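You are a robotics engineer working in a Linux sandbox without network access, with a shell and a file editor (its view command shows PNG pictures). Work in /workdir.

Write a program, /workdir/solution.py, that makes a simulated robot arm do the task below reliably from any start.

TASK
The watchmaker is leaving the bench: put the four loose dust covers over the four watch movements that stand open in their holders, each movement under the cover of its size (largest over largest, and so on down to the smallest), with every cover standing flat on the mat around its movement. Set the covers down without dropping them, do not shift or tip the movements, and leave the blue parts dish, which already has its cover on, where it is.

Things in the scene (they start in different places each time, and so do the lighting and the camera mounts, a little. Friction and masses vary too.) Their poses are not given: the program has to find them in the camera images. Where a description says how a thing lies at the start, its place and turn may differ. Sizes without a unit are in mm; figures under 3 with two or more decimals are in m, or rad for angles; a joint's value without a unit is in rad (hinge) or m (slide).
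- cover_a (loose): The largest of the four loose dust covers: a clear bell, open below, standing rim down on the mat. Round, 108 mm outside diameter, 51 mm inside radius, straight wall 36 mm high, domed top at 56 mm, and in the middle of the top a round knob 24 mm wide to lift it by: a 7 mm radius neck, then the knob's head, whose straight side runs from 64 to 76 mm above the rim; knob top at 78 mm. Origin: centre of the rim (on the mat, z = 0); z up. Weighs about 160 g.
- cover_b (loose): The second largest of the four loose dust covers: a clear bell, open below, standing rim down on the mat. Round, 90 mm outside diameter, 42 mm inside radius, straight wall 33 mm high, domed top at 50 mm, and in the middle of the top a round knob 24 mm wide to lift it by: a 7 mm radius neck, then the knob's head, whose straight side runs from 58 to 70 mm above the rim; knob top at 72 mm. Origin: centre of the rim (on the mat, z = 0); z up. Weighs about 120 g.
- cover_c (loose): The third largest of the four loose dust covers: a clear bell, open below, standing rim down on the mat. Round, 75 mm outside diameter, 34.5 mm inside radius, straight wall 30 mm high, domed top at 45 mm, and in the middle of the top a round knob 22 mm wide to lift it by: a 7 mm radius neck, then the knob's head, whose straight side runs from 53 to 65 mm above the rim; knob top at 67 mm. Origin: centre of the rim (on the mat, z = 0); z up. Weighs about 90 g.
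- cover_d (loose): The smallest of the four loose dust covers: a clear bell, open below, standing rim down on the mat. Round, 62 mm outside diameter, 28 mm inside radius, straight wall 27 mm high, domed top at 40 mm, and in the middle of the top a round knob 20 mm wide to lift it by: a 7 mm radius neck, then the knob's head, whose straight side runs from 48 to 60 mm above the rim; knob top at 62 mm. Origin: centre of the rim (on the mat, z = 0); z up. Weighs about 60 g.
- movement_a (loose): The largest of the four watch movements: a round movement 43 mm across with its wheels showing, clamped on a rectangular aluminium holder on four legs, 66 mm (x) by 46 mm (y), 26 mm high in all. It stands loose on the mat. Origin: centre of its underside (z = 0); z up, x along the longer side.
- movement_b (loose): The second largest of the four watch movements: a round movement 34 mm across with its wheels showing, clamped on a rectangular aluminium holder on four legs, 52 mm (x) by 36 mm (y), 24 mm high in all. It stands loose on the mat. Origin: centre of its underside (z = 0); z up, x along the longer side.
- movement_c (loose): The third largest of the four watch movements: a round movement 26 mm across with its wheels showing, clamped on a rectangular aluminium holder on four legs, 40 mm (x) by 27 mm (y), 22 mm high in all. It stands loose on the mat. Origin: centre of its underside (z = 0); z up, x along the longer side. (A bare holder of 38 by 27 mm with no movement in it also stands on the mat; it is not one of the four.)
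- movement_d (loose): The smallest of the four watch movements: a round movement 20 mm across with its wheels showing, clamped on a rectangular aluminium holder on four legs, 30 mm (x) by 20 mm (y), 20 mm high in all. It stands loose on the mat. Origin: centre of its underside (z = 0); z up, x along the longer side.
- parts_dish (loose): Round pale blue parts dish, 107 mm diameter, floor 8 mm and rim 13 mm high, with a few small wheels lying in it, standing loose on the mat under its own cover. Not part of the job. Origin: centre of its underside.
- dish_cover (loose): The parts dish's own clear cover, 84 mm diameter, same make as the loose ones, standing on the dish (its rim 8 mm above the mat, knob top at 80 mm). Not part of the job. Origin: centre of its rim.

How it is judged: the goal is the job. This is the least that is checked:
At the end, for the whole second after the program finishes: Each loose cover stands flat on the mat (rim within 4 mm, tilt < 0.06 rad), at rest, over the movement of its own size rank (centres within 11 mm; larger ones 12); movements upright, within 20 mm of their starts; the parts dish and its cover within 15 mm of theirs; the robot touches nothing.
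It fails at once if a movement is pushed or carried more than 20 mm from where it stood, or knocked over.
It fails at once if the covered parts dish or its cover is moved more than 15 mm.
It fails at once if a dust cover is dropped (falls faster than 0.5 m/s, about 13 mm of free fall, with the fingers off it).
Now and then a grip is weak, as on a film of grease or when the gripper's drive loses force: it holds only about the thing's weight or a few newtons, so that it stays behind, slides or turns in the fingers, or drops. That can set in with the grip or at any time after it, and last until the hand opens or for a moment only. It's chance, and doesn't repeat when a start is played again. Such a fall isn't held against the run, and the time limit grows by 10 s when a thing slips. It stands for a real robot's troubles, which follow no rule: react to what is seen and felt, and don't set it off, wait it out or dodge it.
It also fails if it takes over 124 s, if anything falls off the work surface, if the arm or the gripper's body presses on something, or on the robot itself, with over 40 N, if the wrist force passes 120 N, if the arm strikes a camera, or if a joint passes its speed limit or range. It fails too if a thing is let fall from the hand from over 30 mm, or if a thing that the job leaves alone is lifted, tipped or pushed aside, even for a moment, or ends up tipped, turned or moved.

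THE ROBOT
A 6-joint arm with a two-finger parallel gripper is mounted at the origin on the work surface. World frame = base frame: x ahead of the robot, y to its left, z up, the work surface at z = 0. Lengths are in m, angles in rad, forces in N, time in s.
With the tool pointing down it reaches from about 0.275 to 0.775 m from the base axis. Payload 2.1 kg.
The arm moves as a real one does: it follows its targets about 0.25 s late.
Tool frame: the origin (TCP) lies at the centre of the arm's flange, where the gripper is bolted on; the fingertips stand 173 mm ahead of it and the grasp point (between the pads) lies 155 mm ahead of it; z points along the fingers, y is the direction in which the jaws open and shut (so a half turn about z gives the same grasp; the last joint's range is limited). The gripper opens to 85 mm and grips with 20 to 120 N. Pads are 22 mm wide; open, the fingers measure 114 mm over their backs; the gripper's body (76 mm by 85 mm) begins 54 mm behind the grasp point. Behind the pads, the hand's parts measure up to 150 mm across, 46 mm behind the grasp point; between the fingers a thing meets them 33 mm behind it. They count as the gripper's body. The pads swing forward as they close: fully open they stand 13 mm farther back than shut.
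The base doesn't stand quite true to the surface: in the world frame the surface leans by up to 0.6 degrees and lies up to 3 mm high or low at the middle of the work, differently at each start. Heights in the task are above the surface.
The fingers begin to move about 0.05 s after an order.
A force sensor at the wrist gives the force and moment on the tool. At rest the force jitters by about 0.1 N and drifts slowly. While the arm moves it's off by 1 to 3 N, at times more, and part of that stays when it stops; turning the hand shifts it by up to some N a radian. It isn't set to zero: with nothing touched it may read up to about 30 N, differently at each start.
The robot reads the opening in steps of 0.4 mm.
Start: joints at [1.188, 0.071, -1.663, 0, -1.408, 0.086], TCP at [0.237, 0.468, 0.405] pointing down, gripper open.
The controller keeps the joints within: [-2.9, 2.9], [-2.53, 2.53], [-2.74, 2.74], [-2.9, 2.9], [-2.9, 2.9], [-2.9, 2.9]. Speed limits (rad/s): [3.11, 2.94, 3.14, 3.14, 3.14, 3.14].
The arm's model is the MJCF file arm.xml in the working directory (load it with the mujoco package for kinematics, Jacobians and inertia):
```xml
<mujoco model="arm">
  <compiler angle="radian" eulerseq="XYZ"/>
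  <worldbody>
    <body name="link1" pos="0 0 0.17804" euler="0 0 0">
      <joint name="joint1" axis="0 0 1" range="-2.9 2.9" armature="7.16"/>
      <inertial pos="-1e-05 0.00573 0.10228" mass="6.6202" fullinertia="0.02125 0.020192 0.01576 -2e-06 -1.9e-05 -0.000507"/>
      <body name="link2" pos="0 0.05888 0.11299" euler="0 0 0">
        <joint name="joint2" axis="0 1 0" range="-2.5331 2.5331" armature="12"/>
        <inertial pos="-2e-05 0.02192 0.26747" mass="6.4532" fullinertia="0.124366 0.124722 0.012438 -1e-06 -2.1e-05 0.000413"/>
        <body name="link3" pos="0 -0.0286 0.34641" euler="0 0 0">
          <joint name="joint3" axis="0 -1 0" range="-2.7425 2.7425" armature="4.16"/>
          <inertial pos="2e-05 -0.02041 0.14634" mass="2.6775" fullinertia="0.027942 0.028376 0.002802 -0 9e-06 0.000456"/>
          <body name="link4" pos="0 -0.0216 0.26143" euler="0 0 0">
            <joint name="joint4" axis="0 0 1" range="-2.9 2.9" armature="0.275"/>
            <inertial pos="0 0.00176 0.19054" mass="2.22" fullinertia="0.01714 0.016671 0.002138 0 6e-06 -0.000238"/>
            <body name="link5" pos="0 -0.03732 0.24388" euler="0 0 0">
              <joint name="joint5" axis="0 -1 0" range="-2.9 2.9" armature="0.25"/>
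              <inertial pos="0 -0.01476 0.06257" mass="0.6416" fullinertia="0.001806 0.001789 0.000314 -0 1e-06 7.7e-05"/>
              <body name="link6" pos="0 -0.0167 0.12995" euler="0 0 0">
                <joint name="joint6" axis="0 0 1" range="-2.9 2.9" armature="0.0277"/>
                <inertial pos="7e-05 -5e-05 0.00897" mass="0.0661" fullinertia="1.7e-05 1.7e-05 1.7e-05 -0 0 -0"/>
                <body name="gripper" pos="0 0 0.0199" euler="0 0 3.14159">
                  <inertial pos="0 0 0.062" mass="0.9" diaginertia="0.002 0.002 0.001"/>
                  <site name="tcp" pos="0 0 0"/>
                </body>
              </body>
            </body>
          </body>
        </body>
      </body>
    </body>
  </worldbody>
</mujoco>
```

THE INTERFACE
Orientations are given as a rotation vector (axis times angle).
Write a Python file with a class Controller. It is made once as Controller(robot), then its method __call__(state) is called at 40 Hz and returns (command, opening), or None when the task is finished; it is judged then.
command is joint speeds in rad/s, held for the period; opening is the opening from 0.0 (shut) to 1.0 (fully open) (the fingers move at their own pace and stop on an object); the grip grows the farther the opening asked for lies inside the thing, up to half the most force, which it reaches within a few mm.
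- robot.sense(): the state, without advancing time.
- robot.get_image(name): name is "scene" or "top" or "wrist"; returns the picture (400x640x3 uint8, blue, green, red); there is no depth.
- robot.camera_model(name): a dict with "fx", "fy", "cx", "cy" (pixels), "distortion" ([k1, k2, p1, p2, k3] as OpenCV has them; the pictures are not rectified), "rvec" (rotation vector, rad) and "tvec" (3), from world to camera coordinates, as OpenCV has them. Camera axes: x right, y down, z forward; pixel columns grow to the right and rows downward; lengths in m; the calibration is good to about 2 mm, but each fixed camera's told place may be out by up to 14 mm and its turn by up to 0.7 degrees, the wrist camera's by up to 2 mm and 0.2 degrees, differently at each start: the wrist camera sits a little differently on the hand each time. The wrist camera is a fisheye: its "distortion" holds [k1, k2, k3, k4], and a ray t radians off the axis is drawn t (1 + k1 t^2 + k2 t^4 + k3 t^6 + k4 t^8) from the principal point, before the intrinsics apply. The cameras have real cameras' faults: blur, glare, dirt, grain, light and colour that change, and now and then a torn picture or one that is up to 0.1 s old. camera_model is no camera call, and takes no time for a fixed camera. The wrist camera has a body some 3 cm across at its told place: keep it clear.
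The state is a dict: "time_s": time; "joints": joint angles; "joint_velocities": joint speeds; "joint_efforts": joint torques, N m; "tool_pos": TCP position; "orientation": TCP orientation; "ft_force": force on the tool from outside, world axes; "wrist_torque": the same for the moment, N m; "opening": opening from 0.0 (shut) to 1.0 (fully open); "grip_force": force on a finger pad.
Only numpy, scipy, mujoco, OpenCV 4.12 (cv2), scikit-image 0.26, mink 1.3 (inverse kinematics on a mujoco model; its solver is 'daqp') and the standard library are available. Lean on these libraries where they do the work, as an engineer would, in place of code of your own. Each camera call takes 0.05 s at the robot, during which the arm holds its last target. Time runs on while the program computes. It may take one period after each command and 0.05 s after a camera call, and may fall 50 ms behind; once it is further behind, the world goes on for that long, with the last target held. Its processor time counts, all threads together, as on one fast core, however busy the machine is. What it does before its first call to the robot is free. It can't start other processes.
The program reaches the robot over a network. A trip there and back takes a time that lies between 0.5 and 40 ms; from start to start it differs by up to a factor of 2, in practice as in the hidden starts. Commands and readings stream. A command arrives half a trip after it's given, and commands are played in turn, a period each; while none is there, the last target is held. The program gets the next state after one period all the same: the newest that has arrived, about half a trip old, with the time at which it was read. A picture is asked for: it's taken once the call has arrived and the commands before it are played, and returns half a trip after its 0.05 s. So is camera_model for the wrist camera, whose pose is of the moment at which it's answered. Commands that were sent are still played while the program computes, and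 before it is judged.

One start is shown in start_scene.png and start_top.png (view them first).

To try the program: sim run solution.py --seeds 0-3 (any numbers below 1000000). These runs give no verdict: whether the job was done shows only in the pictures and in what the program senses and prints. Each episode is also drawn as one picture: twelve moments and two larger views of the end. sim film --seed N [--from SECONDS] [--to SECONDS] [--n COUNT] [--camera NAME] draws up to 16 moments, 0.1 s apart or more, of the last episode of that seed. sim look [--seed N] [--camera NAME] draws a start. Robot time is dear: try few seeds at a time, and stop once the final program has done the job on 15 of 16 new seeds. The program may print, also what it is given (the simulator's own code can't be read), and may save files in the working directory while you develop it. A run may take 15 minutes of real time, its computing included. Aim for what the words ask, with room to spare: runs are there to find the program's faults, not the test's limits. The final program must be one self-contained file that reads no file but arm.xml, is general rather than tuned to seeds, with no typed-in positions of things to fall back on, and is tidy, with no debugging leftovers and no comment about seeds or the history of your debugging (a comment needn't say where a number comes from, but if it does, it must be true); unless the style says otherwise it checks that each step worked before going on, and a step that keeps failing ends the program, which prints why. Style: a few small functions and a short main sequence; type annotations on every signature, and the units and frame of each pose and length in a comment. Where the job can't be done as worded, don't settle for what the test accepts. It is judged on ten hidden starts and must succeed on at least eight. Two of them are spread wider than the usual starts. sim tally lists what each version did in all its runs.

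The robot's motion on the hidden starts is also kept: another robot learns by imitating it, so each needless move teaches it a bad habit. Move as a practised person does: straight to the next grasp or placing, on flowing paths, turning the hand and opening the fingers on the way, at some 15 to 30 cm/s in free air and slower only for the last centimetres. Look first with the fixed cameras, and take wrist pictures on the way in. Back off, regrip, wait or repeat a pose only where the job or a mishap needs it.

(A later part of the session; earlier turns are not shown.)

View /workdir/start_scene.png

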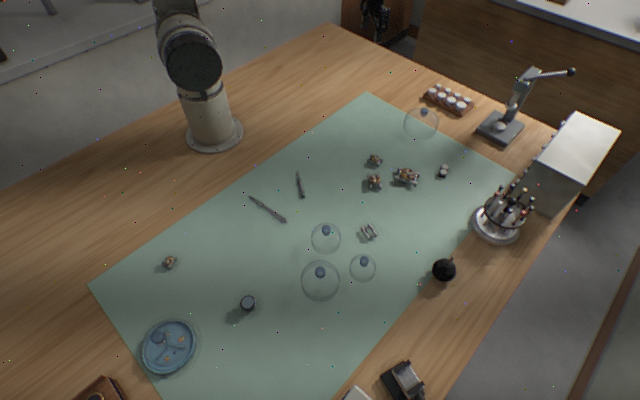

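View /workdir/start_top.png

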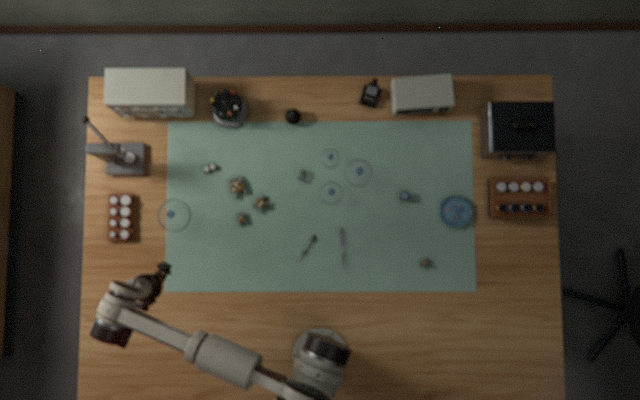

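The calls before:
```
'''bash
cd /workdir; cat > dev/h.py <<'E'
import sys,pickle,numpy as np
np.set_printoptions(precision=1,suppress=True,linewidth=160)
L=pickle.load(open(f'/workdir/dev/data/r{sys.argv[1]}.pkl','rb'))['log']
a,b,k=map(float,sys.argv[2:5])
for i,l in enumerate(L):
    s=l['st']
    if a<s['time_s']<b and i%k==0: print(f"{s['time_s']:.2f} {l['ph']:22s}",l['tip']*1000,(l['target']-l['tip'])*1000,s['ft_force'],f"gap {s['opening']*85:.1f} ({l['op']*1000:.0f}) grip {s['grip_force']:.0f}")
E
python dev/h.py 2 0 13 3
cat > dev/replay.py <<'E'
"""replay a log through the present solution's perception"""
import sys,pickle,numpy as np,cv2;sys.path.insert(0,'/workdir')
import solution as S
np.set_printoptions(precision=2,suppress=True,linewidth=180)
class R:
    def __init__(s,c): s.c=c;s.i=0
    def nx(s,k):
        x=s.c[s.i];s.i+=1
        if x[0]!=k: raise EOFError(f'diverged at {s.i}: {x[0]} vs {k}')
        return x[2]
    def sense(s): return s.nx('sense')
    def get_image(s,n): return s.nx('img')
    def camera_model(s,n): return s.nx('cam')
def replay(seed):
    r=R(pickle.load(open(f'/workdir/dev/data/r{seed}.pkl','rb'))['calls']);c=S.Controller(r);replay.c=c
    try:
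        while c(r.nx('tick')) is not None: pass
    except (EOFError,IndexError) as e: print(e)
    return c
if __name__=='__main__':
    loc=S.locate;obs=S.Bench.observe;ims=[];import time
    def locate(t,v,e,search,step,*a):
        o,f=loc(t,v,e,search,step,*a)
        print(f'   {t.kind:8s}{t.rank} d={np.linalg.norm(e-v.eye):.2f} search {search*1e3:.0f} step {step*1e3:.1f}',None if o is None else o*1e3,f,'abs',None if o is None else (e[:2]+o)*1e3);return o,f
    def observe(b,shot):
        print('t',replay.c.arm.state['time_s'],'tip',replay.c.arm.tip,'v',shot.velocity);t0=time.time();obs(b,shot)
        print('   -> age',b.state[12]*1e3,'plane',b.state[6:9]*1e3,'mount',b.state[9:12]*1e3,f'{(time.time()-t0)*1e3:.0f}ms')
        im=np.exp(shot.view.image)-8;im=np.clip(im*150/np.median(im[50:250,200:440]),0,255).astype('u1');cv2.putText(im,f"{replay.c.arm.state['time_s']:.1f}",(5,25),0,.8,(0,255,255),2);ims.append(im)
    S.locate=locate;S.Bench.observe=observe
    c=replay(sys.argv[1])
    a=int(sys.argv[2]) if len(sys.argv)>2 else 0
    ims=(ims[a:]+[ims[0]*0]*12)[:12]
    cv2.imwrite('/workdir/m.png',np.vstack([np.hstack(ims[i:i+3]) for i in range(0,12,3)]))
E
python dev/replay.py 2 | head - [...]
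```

```text
0.02                        [237.2 468.4 231.6] [-0. -0. -0.] [ -0.5  -5.7 -22.5] gap 84.9 (50) grip 0
0.89 pick/travel/follow/wait [237.2 468.4 231.7] [ 0.3 -0.2 -0.2] [ -0.6  -5.7 -22.3] gap 76.0 (50) grip 0
0.97 pick/travel/follow/wait [237.2 468.4 231.7] [ 2.1 -1.3 -1.2] [ -0.7  -5.7 -22.4] gap 66.1 (50) grip 0
1.04 pick/travel/follow/wait [237.2 468.4 231.7] [ 6.9 -4.  -3.8] [ -0.6  -5.7 -22.4] gap 55.1 (50) grip 0
1.12 pick/travel/follow/wait [237.4 468.3 231.7] [15.  -8.9 -8.3] [ -0.8  -5.9 -22.2] gap 50.1 (50) grip 0
1.19 pick/travel/follow/wait [239.  467.9 231.3] [ 25.6 -15.6 -14.6] [ -1.4  -6.1 -21.6] gap 50.1 (50) grip 0
1.27 pick/travel/follow/wait [242.6 465.9 229.4] [ 37.5 -22.7 -21.1] [ -1.8  -5.8 -22.3] gap 50.1 (50) grip 0
1.34 pick/travel/follow/wait [248.9 462.2 226.2] [ 48.6 -29.2 -27.3] [ -1.1  -6.1 -23.1] gap 50.1 (50) grip 0
1.42 pick/travel/follow/wait [258.4 456.7 221.2] [ 57.2 -34.4 -32.1] [ -0.4  -6.5 -24.3] gap 50.1 (50) grip 0
1.49 pick/travel/follow/wait [270.9 449.6 214.5] [ 62.9 -37.9 -35.2] [ -0.2  -6.1 -23. ] gap 50.1 (50) grip 0
1.57 pick/travel/follow/wait [285.6 441.3 206.6] [ 66.3 -40.2 -37.2] [ -1.7  -5.1 -22.2] gap 50.1 (50) grip 0
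1.73 pick/travel/follow/wait [320.8 421.  187.7] [ 49.2 -30.5 -28.1] [ -0.3  -7.  -23.6] gap 50.1 (50) grip 0
1.80 pick/travel/follow/wait [335.9 411.5 179.2] [ 52.2 -31.7 -29.4] [ -0.4  -6.5 -23.1] gap 50.1 (50) grip 0
1.88 pick/travel/follow/wait [348.  404.2 172.5] [ 58.2 -34.9 -32.6] [ -1.1  -6.7 -21.6] gap 50.1 (50) grip 0
1.95 pick/travel/follow/wait [360.7 396.7 165.6] [ 63.1 -37.9 -35.2] [ -2.7  -5.8 -22.4] gap 50.1 (50) grip 0
2.02 pick/travel/follow/wait [375.3 388.  157.4] [ 64.5 -38.5 -35.8] [ -2.   -5.1 -22.6] gap 50.1 (50) grip 0
2.10 pick/travel/follow/wait [391.5 378.5 148.6] [ 61.2 -36.8 -34.1] [ -0.6  -5.9 -23. ] gap 50.1 (50) grip 0
2.17 pick/travel/follow/wait [408.1 368.7 139.5] [ 53.9 -32.4 -30. ] [ -0.7  -5.2 -22.6] gap 50.1 (50) grip 0
2.33 pick/confirm/wait      [439.  349.6 121.9] [ 28.5 -16.6 -15.5] [  0.1  -6.3 -23.3] gap 50.1 (50) grip 0
2.41 pick/confirm/wait      [448.8 343.1 116. ] [ 21.1 -11.7 -10.9] [ -1.2  -6.  -22.8] gap 50.1 (50) grip 0
2.48 pick/confirm/follow/wait [461.5 336.4 109.7] [ 8.6 -5.5 -5. ] [ -1.   -6.7 -22.8] gap 50.1 (50) grip 0
2.64 pick/confirm/follow/wait [465.  334.4 107.9] [ 5.  -3.7 -3.1] [ -0.8  -6.9 -22.7] gap 50.1 (50) grip 0
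2.72 pick/confirm/follow/wait [467.1 333.1 106.7] [ 2.8 -2.5 -1.9] [ -1.   -6.5 -22.5] gap 50.1 (50) grip 0
2.79 pick/confirm/follow/wait [468.2 332.4 106. ] [ 1.7 -1.8 -1.3] [ -0.8  -6.4 -22.8] gap 50.1 (50) grip 0
2.87 pick/lower/wait        [468.9 331.9 105.7] [ 1.  -1.5 -1.2] [ -1.4  -6.4 -22.5] gap 50.1 (50) grip 0
2.94 pick/lower/wait        [469.2 331.5 105.5] [ 0.6 -1.2 -3.2] [ -1.3  -6.3 -22.9] gap 50.1 (50) grip 0
3.02 pick/lower/wait        [469.5 331.2 105.3] [ 0.3 -1.  -8.1] [ -1.1  -6.5 -22.8] gap 50.1 (50) grip 0
3.09 pick/lower/wait        [469.9 331.2 104.9] [ -0.1  -1.  -16.1] [ -1.   -6.5 -22.5] gap 50.1 (50) grip 0
3.25 pick/wait              [470.4 331.1  99.3] [ -0.6  -0.8 -21.1] [ -1.2  -6.7 -22.1] gap 50.1 (50) grip 0
3.33 pick/wait              [470.  330.6  94.7] [ -0.3  -0.2 -27.7] [ -0.9  -7.  -22.1] gap 50.1 (50) grip 0
3.40 pick/wait              [470.1 330.6  89.9] [ -0.6  -0.1 -32.8] [ -0.9  -6.5 -21.9] gap 50.1 (50) grip 0
3.48 pick/wait              [470.2 330.7  83.3] [ -0.9  -0.2 -33.3] [ -1.6  -6.4 -22. ] gap 50.1 (50) grip 0
3.55 pick/wait              [470.1 330.5  74.7] [ -0.7   0.  -28.7] [ -0.6  -6.1 -22.2] gap 50.1 (50) grip 0
3.62 pick/wait              [469.7 330.3  65.7] [ -0.3   0.3 -21. ] [ -1.3  -7.4 -22.6] gap 50.1 (50) grip 0
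3.70 pick/wait              [469.4 330.   57.8] [ -0.    0.5 -13.2] [ -1.1  -7.  -22.4] gap 50.1 (50) grip 0
3.77 pick/wait              [469.3 329.9  52.2] [ 0.1  0.6 -7.6] [ -1.6  -6.  -22.4] gap 50.1 (50) grip 0
3.85 pick/wait              [469.4 330.   48.9] [-0.   0.6 -4.3] [ -1.3  -6.3 -21.8] gap 50.1 (50) grip 0
3.92 pick/wait              [469.6 330.2  47.2] [-0.2  0.3 -2.6] [ -1.   -6.2 -22. ] gap 50.1 (12) grip 0
4.00 pick/wait              [469.7 330.4  46.4] [-0.3  0.1 -1.8] [ -0.8  -6.2 -22.4] gap 45.5 (12) grip 0
4.08 pick/wait              [469.7 330.6  45.9] [-0.3 -0.  -1.3] [ -0.6  -6.7 -22.5] gap 34.5 (12) grip 0
4.15 pick/wait              [469.6 330.6  45.5] [-0.2 -0.1 -0.9] [ -1.1  -6.6 -22.2] gap 23.1 (12) grip 0
4.22 pick/wait              [469.8 330.7  45.6] [-0.4 -0.1 -1. ] [-3.1 -7.  -7.9] gap 17.4 (12) grip 58
4.30 place/travel/follow/wait [469.8 330.7  45.6] [-0.4 -0.1 -0.9] [-3.  -7.5 -7.8] gap 17.4 (12) grip 58
4.38 place/travel/follow/wait [469.8 330.7  45.6] [-0.4 -0.1 -0.1] [-3.1 -7.3 -7.7] gap 17.4 (12) grip 58
4.45 place/travel/follow/wait [469.8 330.7  45.6] [-0.4 -0.1  3.2] [-3.  -7.4 -7.7] gap 17.4 (12) grip 58
4.53 place/travel/follow/wait [469.8 330.7  45.6] [-0.4 -0.1 10. ] [-2.9 -7.3 -8.1] gap 17.4 (12) grip 58
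4.60 place/travel/follow/wait [469.7 330.6  45.7] [-0.3 -0.1 19.5] [ -0.8  -6.5 -22.7] gap 17.4 (12) grip 59
4.67 place/travel/follow/wait [468.9 329.9  46.9] [ 0.5  0.6 29.3] [ -1.1  -6.7 -22.9] gap 17.4 (12) grip 59
4.75 place/travel/follow/wait [468.5 329.6  51.2] [ 0.9  0.9 35.2] [ -0.9  -6.5 -23.7] gap 17.4 (12) grip 59
4.83 place/travel/follow/wait [468.9 329.9  58.8] [ 0.4 -0.1 35.3] [ -1.   -5.7 -23.7] gap 17.4 (12) grip 59
4.90 place/travel/follow/wait [469.4 330.4  68.3] [-0.8 -3.6 30.2] [ -1.2  -6.8 -23.3] gap 17.4 (12) grip 59
4.97 place/travel/follow/wait [469.8 330.7  77.8] [ -2.5 -10.7  22.1] [ -1.5  -6.7 -23.8] gap 17.4 (12) grip 59
5.05 place/travel/follow/wait [469.6 330.3  85.9] [ -4.5 -21.3  14.2] [ -1.7  -6.2 -22.9] gap 17.4 (12) grip 59
5.12 place/travel/follow/wait [469.4 328.3  92. ] [ -7.3 -34.5   8.1] [ -0.9  -6.6 -23. ] gap 17.4 (12) grip 59
5.28 place/travel/follow/wait [466.1 313.3  97.3] [ -7.7 -38.    2.7] [ -1.   -5.9 -23. ] gap 17.4 (12) grip 59
5.36 place/travel/follow/wait [464.  303.   98.6] [ -9.6 -48.    1.4] [ -1.5  -6.3 -23.2] gap 17.4 (12) grip 59
5.43 place/travel/follow/wait [462.6 294.1  99.8] [-12.2 -59.7   0.3] [ -1.3  -5.3 -22.5] gap 17.4 (12) grip 59
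5.51 place/travel/follow/wait [460.2 282.5  99.7] [-13.9 -68.4   0.3] [ -2.7  -5.7 -23.2] gap 17.4 (12) grip 59
5.58 place/travel/follow/wait [457.1 267.1  99.7] [-14.5 -71.7   0.4] [ -2.7  -4.7 -22.5] gap 17.4 (12) grip 59
5.66 place/travel/follow/wait [453.8 249.6 100. ] [-14.3 -69.5   0. ] [ -1.7  -6.5 -24. ] gap 17.4 (12) grip 59
5.73 place/travel/follow/wait [450.5 231.1 100.5] [-13.2 -62.3  -0.5] [ -0.6  -7.6 -22.7] gap 17.4 (12) grip 59
5.89 place/confirm/wait     [443.7 195.2 101.1] [ -7.8 -33.4  -1.1] [ -0.9  -8.5 -22.8] gap 17.4 (12) grip 59
5.97 place/confirm/wait     [441.4 183.7 101.3] [ -6.2 -25.1  -1.3] [ -2.3  -6.6 -22.8] gap 17.4 (12) grip 59
6.04 place/confirm/follow/wait [437.8 168.7 100.4] [ -2.8 -10.9  -0.4] [ -1.9  -6.1 -22.5] gap 17.4 (12) grip 59
6.20 place/confirm/follow/wait [436.6 164.3 100.1] [-1.5 -6.6 -0.1] [ -1.1  -6.7 -23.2] gap 17.4 (12) grip 59
6.28 place/confirm/follow/wait [435.9 161.7 100. ] [-0.6 -4.8  0. ] [ -1.3  -7.6 -23.2] gap 17.4 (12) grip 59
6.35 place/confirm/follow/wait [435.5 160.2  99.9] [ 0.3 -4.8  0.1] [ -1.4  -6.4 -23. ] gap 17.4 (12) grip 59
6.42 place/lower/wait       [435.3 159.1  99.9] [ 1.1 -5.6  0.1] [ -1.4  -6.7 -23.1] gap 17.4 (12) grip 59
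6.50 place/lower/wait       [435.3 158.   99.8] [ 1.6 -6.1 -1.1] [ -1.9  -6.9 -23.2] gap 17.4 (12) grip 59
6.58 place/lower/wait       [435.6 156.6  99.8] [ 1.6 -5.6 -4.3] [ -1.4  -6.7 -23.4] gap 17.4 (12) grip 59
6.65 place/lower/wait       [436.1 155.1  99.7] [ 1.2 -4.3 -8.7] [ -1.7  -6.7 -23.3] gap 17.4 (12) grip 59
6.81 place/wait             [437.4 152.5  97.1] [ -0.1  -1.8 -10.5] [ -0.5  -6.5 -22.1] gap 17.4 (12) grip 59
6.88 place/wait             [437.3 151.7  94.2] [ -0.2  -1.2 -10.4] [ -1.   -6.7 -22.4] gap 17.4 (12) grip 59
6.96 place/wait             [437.2 151.3  91.5] [-0.4 -1.3 -8.8] [ -1.5  -6.4 -22.6] gap 17.4 (12) grip 59
7.03 place/wait             [437.2 151.   88.9] [-0.6 -1.2 -7.3] [ -1.7  -6.5 -22.7] gap 17.4 (12) grip 59
7.11 place/wait             [437.  150.7  86.5] [-0.4 -0.9 -7.7] [ -1.4  -6.7 -22.6] gap 17.4 (12) grip 59
7.18 place/wait             [436.9 150.4  84.7] [ -0.2  -0.6 -10.3] [ -1.8  -6.6 -22.5] gap 17.4 (12) grip 59
7.26 place/wait             [436.9 150.2  83. ] [ -0.3  -0.4 -14.3] [ -1.9  -6.8 -22.5] gap 17.4 (12) grip 59
7.33 place/wait             [437.  150.1  80.6] [ -0.4  -0.3 -18. ] [ -1.8  -6.3 -23. ] gap 17.4 (12) grip 59
7.41 place/wait             [437.  150.1  77.1] [ -0.4  -0.3 -20. ] [ -1.6  -7.  -22.6] gap 17.4 (12) grip 59
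7.48 place/wait             [436.9 150.   72.5] [ -0.3  -0.2 -19.9] [ -1.6  -6.8 -22.9] gap 17.4 (12) grip 59
7.56 place/wait             [436.8 149.9  67.2] [ -0.1  -0.1 -17.8] [ -1.3  -6.9 -22.5] gap 17.4 (12) grip 59
7.63 place/wait             [436.6 149.8  61.9] [  0.   -0.  -14.2] [ -1.4  -6.9 -23.1] gap 17.4 (12) grip 59
7.71 place/wait             [436.5 149.8  57.2] [  0.2   0.1 -10.6] [ -1.6  -6.9 -23.5] gap 17.4 (12) grip 59
7.78 place/wait             [436.4 149.7  53.5] [ 0.2  0.1 -7.8] [ -2.3  -6.5 -23.4] gap 17.4 (12) grip 59
7.86 place/wait             [436.5 149.7  50.8] [ 0.2  0.1 -6.2] [ -2.1  -7.  -22.9] gap 17.4 (12) grip 59
7.93 place/wait             [436.6 149.8  48.9] [ 0.   0.  -5.3] [ -1.8  -7.1 -22.9] gap 17.4 (12) grip 59
8.01 place/wait             [436.7 149.8  47.5] [-0.1 -0.  -4.8] [ -1.4  -6.8 -22.4] gap 17.4 (12) grip 59
8.08 place/wait             [436.8 149.9  46.2] [-0.1 -0.1 -4.6] [ -1.6  -6.3 -22.3] gap 17.4 (12) grip 59
8.16 place/wait             [436.8 149.9  45. ] [-0.1 -0.1 -4.4] [ -1.6  -6.7 -22.6] gap 17.4 (12) grip 59
8.23 place/wait             [436.8 149.9  44.1] [-0.2 -0.1 -2.1] [-4.3 -7.5 -0.2] gap 17.4 (12) grip 61
8.31 place/wait             [436.9 149.9  44. ] [-0.2 -0.1  0.1] [-8.9 -9.   8.4] gap 17.4 (12) grip 62
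8.38 withdraw/wait          [437.2 150.   44. ] [-0.5 -0.2  0.1] [-8.4 -9.5  8.5] gap 17.4 (50) grip 62
8.46 withdraw/wait          [437.2 150.   44.1] [-0.6 -0.2  0.1] [-7.4 -9.2  6. ] gap 17.4 (50) grip 61
8.53 withdraw/wait          [437.2 150.   43.7] [-0.6 -0.2  0.4] [ -1.7  -6.6 -22.3] gap 25.6 (50) grip 0
8.61 withdraw/follow/wait   [437.  150.   43.6] [-0.4 -0.1  0.7] [ -1.6  -7.  -22.6] gap 36.6 (50) grip 0
8.68 withdraw/follow/wait   [436.8 149.9  43.6] [-0.2 -0.   2.2] [ -1.5  -6.8 -22.4] gap 48.0 (50) grip 0
8.76 withdraw/follow/wait   [436.6 149.8  43.6] [0.  0.  6.7] [ -1.5  -6.8 -22.7] gap 50.1 (50) grip 0
8.83 withdraw/follow/wait   [436.3 149.6  43.7] [ 0.4  0.2 14.5] [ -1.5  -7.1 -22.4] gap 50.1 (50) grip 0
8.91 withdraw/follow/wait   [435.7 149.4  44.7] [ 0.9  0.4 24.1] [ -1.5  -6.8 -22.9] gap 50.1 (50) grip 0
8.98 withdraw/follow/wait   [435.5 149.3  47.9] [ 1.1  0.5 32.2] [ -1.7  -6.9 -22.8] gap 50.1 (50) grip 0
9.14 pick/travel/follow/wait [436.4 149.7  63.4] [ 0.2  0.1 26.9] [ -1.1  -7.8 -23. ] gap 50.1 (50) grip 0
9.22 pick/travel/follow/wait [437.2 150.1  71.9] [-0.6 -0.3 25.5] [ -0.9  -6.7 -23.2] gap 50.1 (50) grip 0
9.29 pick/travel/follow/wait [437.3 150.1  78.6] [-0.7 -0.3 22.8] [ -1.2  -6.8 -22.5] gap 50.1 (50) grip 0
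9.37 pick/travel/follow/wait [436.9 149.9  84.7] [-0.3 -0.1 17.9] [ -1.6  -6.3 -22.4] gap 50.1 (50) grip 0
9.44 pick/travel/follow/wait [436.9 149.9  90.7] [-0.4 -0.9 12.1] [ -0.9  -6.8 -22.1] gap 50.1 (50) grip 0
9.52 pick/travel/follow/wait [437.1 150.   95.5] [-1.1 -4.   7.4] [ -1.8  -7.3 -22.6] gap 50.1 (50) grip 0
9.59 pick/travel/follow/wait [437.  149.8  98.7] [ -2.2 -10.6   4.4] [ -1.6  -6.8 -22.4] gap 50.1 (50) grip 0
9.67 pick/travel/follow/wait [436.7 149.  100.4] [ -3.9 -20.8   2.6] [ -1.4  -6.2 -22.4] gap 50.1 (50) grip 0
9.74 pick/travel/follow/wait [436.6 146.8 101.8] [ -6.6 -33.9   1.3] [ -0.8  -6.3 -22.8] gap 50.1 (50) grip 0
9.82 pick/travel/follow/wait [435.5 141.7 102.3] [ -8.9 -47.3   0.8] [ -1.6  -6.7 -23.3] gap 50.1 (50) grip 0
9.89 pick/travel/follow/wait [433.8 133.2 102.4] [-10.9 -59.2   0.7] [ -1.4  -6.3 -23. ] gap 50.1 (50) grip 0
9.97 pick/travel/follow/wait [429.1 104.3 103. ] [ -9.9 -50.9   0. ] [ -1.7  -7.  -21.2] gap 50.1 (50) grip 0
10.12 pick/travel/follow/wait [426.5  88.  103.4] [-11.  -55.3  -0.3] [ -1.6  -8.  -22.6] gap 50.1 (50) grip 0
10.20 pick/travel/follow/wait [424.3  74.8 103.8] [-12.5 -62.7  -0.7] [ -2.3  -7.4 -22.3] gap 50.1 (50) grip 0
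10.28 pick/travel/follow/wait [421.9  61.5 103.7] [-13.8 -70.   -0.6] [ -1.6  -6.9 -22.5] gap 50.1 (50) grip 0
10.35 pick/travel/follow/wait [418.9  45.6 103.5] [-14.6 -74.7  -0.4] [ -1.7  -6.7 -22.9] gap 50.1 (50) grip 0
10.43 pick/travel/follow/wait [415.9  27.7 103.5] [-15.2 -77.3  -0.4] [ -2.4  -6.8 -22.6] gap 50.1 (50) grip 0
10.50 pick/travel/follow/wait [412.7   8.5 103.6] [-15.7 -78.7  -0.5] [ -2.2  -6.2 -21.8] gap 50.1 (50) grip 0
10.57 pick/travel/follow/wait [409.3 -11.3 103.7] [-16.  -79.4  -0.6] [ -2.1  -6.  -23.3] gap 50.1 (50) grip 0
10.73 pick/travel/follow/wait [401.8 -53.6 103.7] [-12.2 -57.6  -0.6] [ -2.5  -7.4 -22.6] gap 50.1 (50) grip 0
10.81 pick/travel/follow/wait [398.5 -69.8 103.6] [-12.4 -62.1  -0.5] [ -2.4  -7.2 -22.6] gap 50.1 (50) grip 0
10.88 pick/travel/follow/wait [395.7 -83.5 103.5] [-12.6 -69.   -0.5] [ -3.   -7.  -21.7] gap 50.1 (50) grip 0
10.96 pick/travel/follow/wait [392.4 -98.8 103.4] [-12.  -73.5  -0.4] [ -2.2  -6.6 -21.4] gap 50.1 (50) grip 0
11.03 pick/travel/follow/wait [ 389.3 -116.2  103.6] [-10.8 -73.4  -0.5] [ -2.9  -6.1 -22.3] gap 50.1 (50) grip 0
11.11 pick/travel/follow/wait [ 386.5 -134.9  103.7] [ -9.3 -68.2  -0.7] [ -4.6  -6.1 -21.7] gap 50.1 (50) grip 0
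11.18 pick/lower/wait        [ 381.  -173.1  103.6] [ -4.5 -39.1  -0.5] [ -2.9  -7.  -22.4] gap 50.1 (50) grip 0
11.34 pick/lower/wait        [ 378.9 -187.5  103.3] [ -2.7 -29.6  -0.9] [ -3.4  -7.1 -22.9] gap 50.1 (50) grip 0
11.42 pick/lower/wait        [ 377.2 -197.6  103.1] [ -1.5 -21.5  -3.3] [ -2.4  -6.8 -22. ] gap 50.1 (50) grip 0
11.49 pick/lower/wait        [ 376.6 -204.9  103. ] [ -1.4 -14.5  -8.5] [ -3.   -7.1 -22.9] gap 50.1 (50) grip 0
11.57 pick/wait              [ 376.3 -214.3  100.2] [ -1.4  -5.2 -13.7] [ -2.9  -6.8 -22.5] gap 50.1 (50) grip 0
11.72 pick/wait              [ 376.3 -216.5   97. ] [ -1.7  -3.3 -20. ] [ -2.7  -6.3 -21.8] gap 50.1 (50) grip 0
11.80 pick/wait              [ 376.1 -217.7   93.7] [ -2.2  -2.9 -26.2] [ -3.1  -6.5 -21.5] gap 50.1 (50) grip 0
11.88 pick/wait              [ 376.  -218.6   89.1] [ -2.5  -2.7 -29.9] [ -2.5  -6.9 -21.7] gap 50.1 (50) grip 0
11.95 pick/wait              [ 375.6 -219.2   82.6] [ -2.2  -2.  -28.9] [ -2.5  -6.5 -20.9] gap 50.1 (50) grip 0
12.03 pick/wait              [ 374.8 -219.9   74.7] [ -1.4  -1.4 -23.8] [ -2.8  -6.7 -22.7] gap 50.1 (50) grip 0
12.10 pick/wait              [ 374.  -220.3   66.9] [ -0.6  -1.  -16.7] [ -3.1  -6.2 -23. ] gap 50.1 (50) grip 0
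12.18 pick/wait              [ 373.5 -220.6   60.5] [ -0.1  -0.7 -10.3] [ -2.6  -6.3 -23.2] gap 50.1 (50) grip 0
12.25 pick/wait              [ 373.2 -220.8   56.1] [ 0.2 -0.5 -5.9] [ -2.4  -6.7 -22.9] gap 50.1 (50) grip 0
12.32 pick/wait              [ 373.3 -221.    53.5] [ 0.1 -0.3 -3.4] [ -2.7  -6.7 -22.5] gap 50.1 (16) grip 0
12.40 pick/wait              [ 373.5 -221.2   52.3] [-0.1 -0.1 -2.1] [ -2.8  -6.4 -22.1] gap 50.1 (16) grip 0
12.47 pick/wait              [ 373.6 -221.3   51.6] [-0.2 -0.  -1.4] [ -3.   -6.8 -22.4] gap 41.6 (16) grip 0
12.55 pick/wait              [ 373.7 -221.3   51.2] [-0.2  0.1 -1. ] [ -2.8  -6.9 -22.6] gap 30.6 (16) grip 0
12.62 pick/wait              [ 373.8 -221.4   51.1] [-0.4  0.1 -0.9] [-5.  -5.2  0.4] gap 21.7 (16) grip 58
12.70 pick/wait              [ 373.8 -221.4   51.2] [-0.4  0.2 -1. ] [-5.8 -5.  -4.4] gap 21.3 (16) grip 58
12.78 place/travel/follow/wait [ 373.8 -221.4   51.2] [-0.4  0.2 -0.6] [-5.8 -4.7 -4.6] gap 21.3 (16) grip 58
12.85 place/travel/follow/wait [ 373.8 -221.4   51.2] [-0.4  0.2  1.9] [-5.9 -4.8 -4.4] gap 21.3 (16) grip 58
12.93 place/travel/follow/wait [ 373.8 -221.4   51.2] [-0.4  0.2  7.9] [-5.9 -4.8 -4.4] gap 21.3 (16) grip 58
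t 0.8417 tip [0.24 0.47 0.23] v [-0.  0.  0.]
   cover   3 d=0.49 search 52 step 1.5 [-21.86  -3.99] [0.11 0.27 0.65 0.89] abs [470.64 331.01]
   movement1 d=0.52 search 25 step 1.5 [-1.88  7.  ] [0.71 0.94 0.63 0.66] abs [567.52 367.92]
   cover   2 d=0.56 search 18 step 1.5 [ 1.14 -1.49] [0.26 0.57 0.84 0.34] abs [542.96 233.63]
   -> age 0.0061265689934729365 plane [-0.06 -0.16 -0.62] mount [ 0.05  0.07 -0.01] 20ms
t 1.7 tip [0.32 0.42 0.19] v [ 0.22 -0.13 -0.12]
   cover   3 d=0.40 search 22 step 1.3 [-0.63 -0.52] [0.16 0.3  0.63 0.98] abs [470.47 330.66]
   movement1 d=0.43 search 14 step 1.5 [-0.38 -0.53] [0.62 0.94 0.56 0.64] abs [567.06 366.93]
   cover   2 d=0.48 search 11 step 1.5 [-0.08 -0.23] [0.27 0.65 0.84 0.34] abs [542.25 233.91]
   movement3 d=0.50 search 24 step 1.5 [-1.77 10.1 ] [0.31 0.38 0.85 0.91] abs [437.83 151.99]
   -> age 1.2348209877957912 plane [-0.15  0.45  0.37] mount [ 0.07  0.05 -0.04] 23ms
t 2.2833 tip [0.43 0.36 0.13] v [ 0.21 -0.12 -0.12]
   cover   3 d=0.29 search 25 step 0.7 [-0.59 -1.35] [0.2  0.39 0.66 0.98] abs [469.89 329.89]
   movement1 d=0.29 search 10 step 0.8 [-0.2  -1.32] [0.41 0.92 0.47 0.61] abs [566.82 365.86]
   cover   2 d=0.34 search 9 step 1.1 [-0.45 -0.55] [0.28 0.52 0.95 0.11] abs [541.71 233.65]
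   movement0 d=0.46 search 25 step 1.5 [ 2.84 12.04] [0.87 0.6  0.8  0.83] abs [636.92  97.58]
   -> age 0.661156892613681 plane [-0.32 -0.94  1.57] mount [ 0.   -0.29 -0.08] 26ms
t 2.5667 tip [0.46 0.34 0.11] v [ 0.07 -0.04 -0.03]
   movement1 d=0.26 search 15 step 0.7 [-0.49 -0.28] [0.35 0.92 0.48 0.62] abs [566.38 366.08]
   cover   3 d=0.26 search 8 step 0.7 [-0.31 -0.68] [0.1  0.28 0.47 0.99] abs [469.57 329.82]
   cover   2 d=0.30 search 7 step 0.9 [ 0.21 -0.83] [ 0.24  0.43  0.98 -0.04] abs [541.97 232.82]
   movement0 d=0.41 search 10 step 1.5 [0.77 0.36] [0.88 0.59 0.65 0.71] abs [637.75  95.66]
   -> age -6.069345158033487 plane [-0.45 -1.07  1.52] mount [-0.1  -0.46 -0.12] 25ms
t 3.2 tip [0.47 0.33 0.1 ] v [ 0.   -0.   -0.03]
   movement1 d=0.25 search 9 step 0.7 [-1.2   0.09] [0.32 0.92 0.47 0.61] abs [565.82 366.01]
   cover   3 d=0.26 search 7 step 0.6 [ 0.03 -0.65] [0.07 0.29 0.51 1.  ] abs [469.72 329.76]
   cover   2 d=0.29 search 7 step 0.9 [ 0.09 -0.67] [ 0.14  0.32  0.99 -0.13] abs [541.86 232.83]
   movement0 d=0.40 search 9 step 1.5 [-0.27  0.5 ] [0.89 0.61 0.66 0.69] abs [637.07  95.99]
   -> age -10.44686925968612 plane [-0.26 -0.73  2.43] mount [-0.12 -0.59 -0.06] 24ms
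t 5.2583 tip [0.47 0.32 0.1 ] v [-0.02 -0.1   0.03]
   movement1 d=0.24 search 14 step 0.6 [-0.54 -0.52] [0.32 0.92 0.45 0.64] abs [565.69 365.69]
   cover   2 d=0.28 search 8 step 0.8 [0.21 0.38] [ 0.12  0.47  0.99 -0.08] abs [541.85 233.21]
   movement0 d=0.38 search 9 step 1.5 [0.08 0.32] [0.88 0.6  0.63 0.71] abs [637.07  95.88]
   -> age 3.177359421492563 plane [-0.26 -0.68  2.53] mount [-0.11 -0.61 -0.06] 20ms
t 5.8417 tip [0.45 0.21 0.1 ] v [-0.05 -0.24  0.  ]
   cover   2 d=0.25 search 29 step 0.5 [-0.76 -1.95] [0.36 0.45 0.96 0.09] abs [541.02 231.43]
   movement1 d=0.27 search 8 step 0.8 [-1.32 -0.89] [0.32 0.73 0.61 0.73] abs [564.76 363.16]
   movement0 d=0.32 search 8 step 1.2 [ 0.33 -1.16] [0.87 0.64 0.59 0.55] abs [636.57  92.33]
   -> age 9.18061512625397 plane [-0.23 -1.22  2.55] mount [ 0.02 -0.82 -0.06] 23ms
t 6.125 tip [0.44 0.17 0.1 ] v [-0.02 -0.09 -0.01]
   cover   2 d=0.25 search 14 step 0.5 [-0.77 -1.48] [ 0.32  0.31  0.99 -0.06] abs [540.74 232.09]
   movement3 d=0.26 search 11 step 0.8 [-0.08 -1.2 ] [0.2  0.33 0.35 0.85] abs [437.27 148.31]
   movement1 d=0.29 search 7 step 1.0 [-1.46  0.24] [0.3  0.79 0.64 0.71] abs [564.19 364.57]
   movement0 d=0.30 search 8 step 1.0 [-0.16 -1.66] [0.9  0.51 0.62 0.56] abs [636.42  92.29]
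   -> age 15.765781141137657 plane [-0.59 -1.83  3.91] mount [ 0.13 -1.12 -0.15] 27ms
t 6.7833 tip [0.44 0.15 0.1 ] v [ 0.01 -0.02 -0.02]
   cover   2 d=0.25 search 8 step 0.6 [-0.55 -0.81] [ 0.35  0.45  0.99 -0.04] abs [540.73 232.66]
   movement3 d=0.25 search 7 step 0.7 [-0.6  -1.48] [0.13 0.21 0.33 0.87] abs [436.84 147.82]
   movement0 d=0.29 search 7 step 1.0 [-0.02 -0.95] [0.91 0.55 0.62 0.58] abs [637.31  92.68]
   movement1 d=0.30 search 7 step 1.1 [-1.03  0.16] [0.3  0.79 0.62 0.69] abs [564.38 365.74]
   -> age -4.638205143902932 plane [-1.25 -3.2   4.33] mount [ 0.24 -1.58 -0.31] 22ms
t 9.1167 tip [0.44 0.15 0.06] v [0.  0.  0.1]
   cover   2 d=0.21 search 9 step 0.5 [-0.24  0.58] [0.28 0.42 0.99 0.12] abs [540.9  233.19]
   movement0 d=0.25 search 9 step 0.9 [ 0.95 -0.62] [0.89 0.52 0.59 0.55] abs [638.51  92.47]
   movement1 d=0.27 search 8 step 1.1 [-1.1  0.6] [0.35 0.78 0.63 0.69] abs [564.53 367.21]
   -> age 9.833712432795878 plane [-1.23 -2.92  4.58] mount [ 0.32 -1.71 -0.31] 18ms
t 10.05 tip [0.43 0.1  0.1 ] v [-0.03 -0.2   0.  ]
   cover   3 d=0.25 search 25 step 0.6 [-0.4   0.09] [0.18 0.22 0.34 0.99] abs [436.96 148.55]
   cover   2 d=0.26 search 16 step 0.7 [-0.34 -1.03] [0.15 0.39 0.99 0.3 ] abs [540.53 231.67]
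   movement1 d=0.33 search 7 step 1.3 [5.42 0.26] [0.32 0.71 0.73 0.76] abs [570.66 364.95]
   movement2 d=0.42 search 27 step 1.5 [2.04 4.39] [0.32 0.72 0.84 0.73] abs [ 528.79 -193.78]
   -> age 5.695930669426851 plane [-1.31 -2.9   5.59] mount [ 0.17 -1.37 -0.33] 28ms
t 10.6833 tip [ 0.4  -0.04  0.1 ] v [-0.05 -0.27 -0.  ]
   movement2 d=0.30 search 39 step 1.0 [-1.5  -3.29] [0.3  0.56 0.84 0.7 ] abs [ 527.59 -196.61]
   cover   3 d=0.30 search 10 step 1.0 [-0.74 -0.43] [0.15 0.14 0.49 0.95] abs [436.53 146.37]
   cover   1 d=0.34 search 20 step 1.3 [ 6.52 -1.87] [0.51 0.79 0.21 0.23] abs [ 375.25 -222.48]
   cover   3 d=0.35 search 17 step 1.4 None [0.05 0.41 0.38 0.55] abs None
   cover   2 d=0.36 search 9 step 1.5 [-2.35 -2.33] [-0.25  0.08  0.87  0.19] abs [539.05 227.15]
   -> age 9.051829519666601 plane [-1.57 -2.73  5.8 ] mount [ 0.22 -1.63 -0.39] 37ms
t 11.2667 tip [ 0.38 -0.17  0.1 ] v [-0.03 -0.24 -0.  ]
   movement2 d=0.26 search 34 step 0.7 [-2.05 -4.75] [0.26 0.39 0.84 0.58] abs [ 526.5  -198.59]
   cover   3 d=0.26 search 17 step 0.7 None [-0.06  0.09  0.41  0.76] abs None
   cover   1 d=0.27 search 10 step 0.7 [-1.38  0.  ] [ 0.04  0.92  0.01 -0.07] abs [ 373.01 -224.07]
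   movement0 d=0.41 search 12 step 1.5 [-0.16  0.37] [0.79 0.68 0.77 0.8 ] abs [637.51  87.44]
   -> age 13.270997089469667 plane [-1.69 -2.32  5.99] mount [ 0.14 -1.82 -0.42] 39ms
t 11.65 tip [ 0.38 -0.21  0.1 ] v [-0.   -0.05 -0.02]
   cover   3 d=0.25 search 18 step 0.6 None [-0.07 -0.01  0.58  0.83] abs None
   cover   1 d=0.26 search 11 step 0.6 [-1.34 -2.98] [ 0.13  0.99  0.03 -0.15] abs [ 372.66 -224.05]
   movement2 d=0.26 search 9 step 0.8 [-0.27  1.58] [0.23 0.34 0.92 0.56] abs [ 527.04 -195.63]
   cover   0 d=0.35 search 20 step 1.4 [ 0.74 -0.54] [ 0.47 -0.09 -0.3  -0.23] abs [ 421.72 -485.49]
   movement0 d=0.39 search 24 step 1.5 [25.03 24.19] [0.46 0.44 0.46 0.57] abs [ 484.33 -520.76]
   -> age 6.650130941072546 plane [-2.18 -1.61  7.66] mount [-0.02 -1.83 -0.54] 30ms
t 14.825 tip [0.46 0.04 0.15] v [0.09 0.27 0.  ]
   movement0 d=0.31 search 38 step 0.9 [0.17 1.06] [0.87 0.53 0.66 0.82] abs [637.53  93.18]
   cover   3 d=0.32 search 8 step 0.9 [-0.24 -3.64] [0.12 0.14 0.43 0.99] abs [436.29 145.95]
   cover   2 d=0.35 search 7 step 1.1 [-0.83 -1.24] [-0.27  0.04  0.98  0.25] abs [539.8  230.36]
   movement2 d=0.37 search 8 step 1.3 [-0.23 -1.51] [0.33 0.72 0.86 0.72] abs [ 527.57 -197.45]
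   dish    0 d=0.42 search 16 step 1.5 [-0.59  2.19] [0. 0. 0. 0.] abs [ 646.09 -238.99]
   cover   3 d=0.42 search 15 step 1.5 None [-0.01 -0.04  0.08  0.5 ] abs None
   movement1 d=0.43 search 7 step 1.5 [2.94 5.09] [0.28 0.64 0.72 0.76] abs [568.25 369.28]
   -> age -1.7072213679434614 plane [-2.1  -0.42  6.86] mount [ 0.09 -1.62 -0.52] 44ms
t 15.4583 tip [0.51 0.19 0.15] v [0.09 0.26 0.  ]
   cover   2 d=0.29 search 30 step 0.7 [ 3.33 21.85] [ 0.2   0.35  0.99 -0.  ] abs [544.49 254.29]
   movement0 d=0.31 search 8 step 0.9 [-0.92  1.04] [0.89 0.5  0.68 0.52] abs [645.93 118.43]
   movement1 d=0.34 search 6 step 1.0 [ 1.61 -2.1 ] [0.29 0.68 0.65 0.7 ] abs [567.62 385.76]
   movement2 d=0.48 search 8 step 1.5 [-0.66  0.54] [0.33 0.75 0.83 0.77] abs [ 546.   -173.95]
   -> age 75.75439387824566 plane [-1.99 -0.05  6.52] mount [-0.02 -1.63 -0.5 ] 28ms
t 16.0417 tip [0.55 0.32 0.15] v [ 0.08  0.24 -0.  ]
   movement1 d=0.29 search 26 step 0.8 [-0.54  0.93] [0.35 0.84 0.5  0.58] abs [565.55 366.84]
   movement0 d=0.39 search 8 step 1.5 [ 0.57 -1.51] [0.89 0.61 0.48 0.65] abs [638.91  93.07]
   -> age 1.807495084533623 plane [-1.98  0.11  6.6 ] mount [-0.03 -1.64 -0.5 ] 21ms
t 16.425 tip [0.56 0.36 0.14] v [ 0.02  0.05 -0.03]
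   movement1 d=0.29 search 10 step 0.8 [-0.63 -0.39] [0.29 0.83 0.4  0.51] abs [565.48 365.72]
   movement0 d=0.43 search 9 step 1.5 [ 1.41 -0.47] [0.89 0.63 0.54 0.72] abs [639.26  92.75]
   -> age -7.1435511098680875 plane [-1.99  0.06  6.74] mount [-0.02 -1.66 -0.5 ] 13ms
t 18.8333 tip [0.56 0.37 0.07] v [0.   0.   0.08]
   -> age 0.0 plane [-1.99  0.06  6.74] mount [-0.02 -1.66 -0.5 ] 3ms
t 19.9417 tip [0.55 0.28 0.11] v [-0.04 -0.22  0.01]
   cover   1 d=0.25 search 27 step 0.6 [-0.86  0.43] [0.12 0.99 0.26 0.72] abs [565.7  366.69]
   movement0 d=0.35 search 16 step 1.4 [ 0.52 -0.35] [0.9  0.59 0.75 0.78] abs [638.66  93.64]
   -> age -0.7261744248148712 plane [-2.    0.04  6.78] mount [-0.01 -1.67 -0.5 ] 19ms
t 20.325 tip [0.54 0.24 0.1 ] v [-0.01 -0.06 -0.03]
   cover   1 d=0.26 search 12 step 0.7 [0.09 1.09] [0.2  0.99 0.25 0.48] abs [565.7  367.39]
   movement0 d=0.31 search 7 step 1.1 [-0.38 -1.44] [0.9  0.51 0.43 0.54] abs [637.84  92.41]
   -> age -1.1759908466881155 plane [-1.99  0.15  6.92] mount [-0.04 -1.68 -0.5 ] 14ms
t 22.7083 tip [0.54 0.14 0.1 ] v [-0.01 -0.26  0.  ]
   movement0 d=0.27 search 32 step 0.8 [-0.27 -2.19] [0.87 0.52 0.65 0.79] abs [637.46  90.94]
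   cover   1 d=0.30 search 8 step 1.1 [-0.32  0.84] [-0.01  0.97  0.34  0.37] abs [565.78 365.56]
   -> age 6.342218653593299 plane [-1.99  0.08  7.11] mount [-0.05 -1.69 -0.5 ] 26ms
t 23.3417 tip [ 0.53 -0.01  0.1 ] v [-0.01 -0.27  0.  ]
   movement0 d=0.26 search 34 step 0.7 [-0.04 -2.49] [0.8  0.48 0.64 0.78] abs [637.24  90.15]
   movement2 d=0.34 search 8 step 1.3 [1.37 1.16] [0.31 0.62 0.87 0.66] abs [ 528.83 -196.36]
   dish    0 d=0.36 search 10 step 1.5 [-0.23  0.48] [0. 0. 0. 0.] abs [ 645.96 -240.43]
   -> age 5.7811139375394704 plane [-2.1  -0.31  7.65] mount [-0.04 -1.76 -0.52] 28ms
t 23.925 tip [ 0.53 -0.14  0.1 ] v [-0.01 -0.25 -0.  ]
   movement2 d=0.27 search 26 step 0.8 [-0.84 -1.44] [0.28 0.41 0.85 0.5 ] abs [ 527.18 -197.32]
   dish    0 d=0.27 search 10 step 0.8 [-1.07 -0.01] [0. 0. 0. 0.] abs [ 644.92 -240.8 ]
   cover   3 d=0.31 search 14 step 1.0 None [0.19 0.16 0.26 0.23] abs None
   movement0 d=0.34 search 8 step 1.4 [-4.39 -2.64] [0.66 0.63 0.65 0.78] abs [632.97  87.55]
   -> age 7.00554794735189 plane [-1.97 -0.88  7.12] mount [-0.28 -2.17 -0.49] 30ms
t 24.3083 tip [ 0.53 -0.19  0.1 ] v [-0.   -0.05 -0.03]
   dish    0 d=0.25 search 11 step 0.7 [0.16 0.08] [0. 0. 0. 0.] abs [ 645.62 -238.9 ]
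   movement2 d=0.26 search 7 step 0.7 [-0.75 -0.74] [0.18 0.31 0.89 0.5 ] abs [ 526.87 -196.56]
   cover   3 d=0.28 search 14 step 0.8 None [-0.01  0.26  0.28  0.33] abs None
   movement0 d=0.38 search 9 step 1.5 [-4.86 -0.43] [0.66 0.58 0.66 0.72] abs [631.41  90.88]
   movement0 d=0.41 search 24 step 1.5 None [0.46 0.4  0.39 0.43] abs None
   -> age -0.2613050279596484 plane [-1.94 -0.85  7.07] mount [-0.48 -2.44 -0.48] 26ms
t 26.6417 tip [ 0.53 -0.19  0.06] v [ 0.  -0.   0.1]
   dish    0 d=0.21 search 8 step 0.6 [0.49 0.93] [0. 0. 0. 0.] abs [ 645.87 -238.11]
   -> age 2.1107297244336634 plane [-1.86 -0.22  6.74] mount [-0.42 -2.48 -0.46] 10ms
t 27.075 tip [ 0.53 -0.2   0.1 ] v [-0.02 -0.05  0.05]
   dish    0 d=0.24 search 10 step 0.7 [ 0.08 -0.32] [0. 0. 0. 0.] abs [ 645.61 -238.68]
   movement0 d=0.39 search 7 step 1.5 [-3.43 -0.97] [0.64 0.51 0.67 0.71] abs [632.41  90.71]
   movement0 d=0.39 search 25 step 1.5 None [0.48 0.41 0.39 0.43] abs None
   -> age -1.0850489551907718 plane [-1.86 -0.44  6.82] mount [-0.5  -2.62 -0.46] 16ms
t 27.7083 tip [ 0.49 -0.31  0.1 ] v [-0.09 -0.25 -0.  ]
   dish    0 d=0.28 search 34 step 0.9 [-0.86 -1.44] [0. 0. 0. 0.] abs [ 644.13 -240.05]
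   cover   2 d=0.28 search 15 step 0.8 [-0.23  3.13] [-0.1   0.32  0.98  0.42] abs [ 526.93 -194.47]
   movement0 d=0.32 search 24 step 1.1 None [0.4  0.38 0.37 0.43] abs None
   cover   0 d=0.33 search 10 step 1.2 [ 1.11 -0.88] [ 0.67 -0.07 -0.11 -0.15] abs [ 422.51 -485.97]
```

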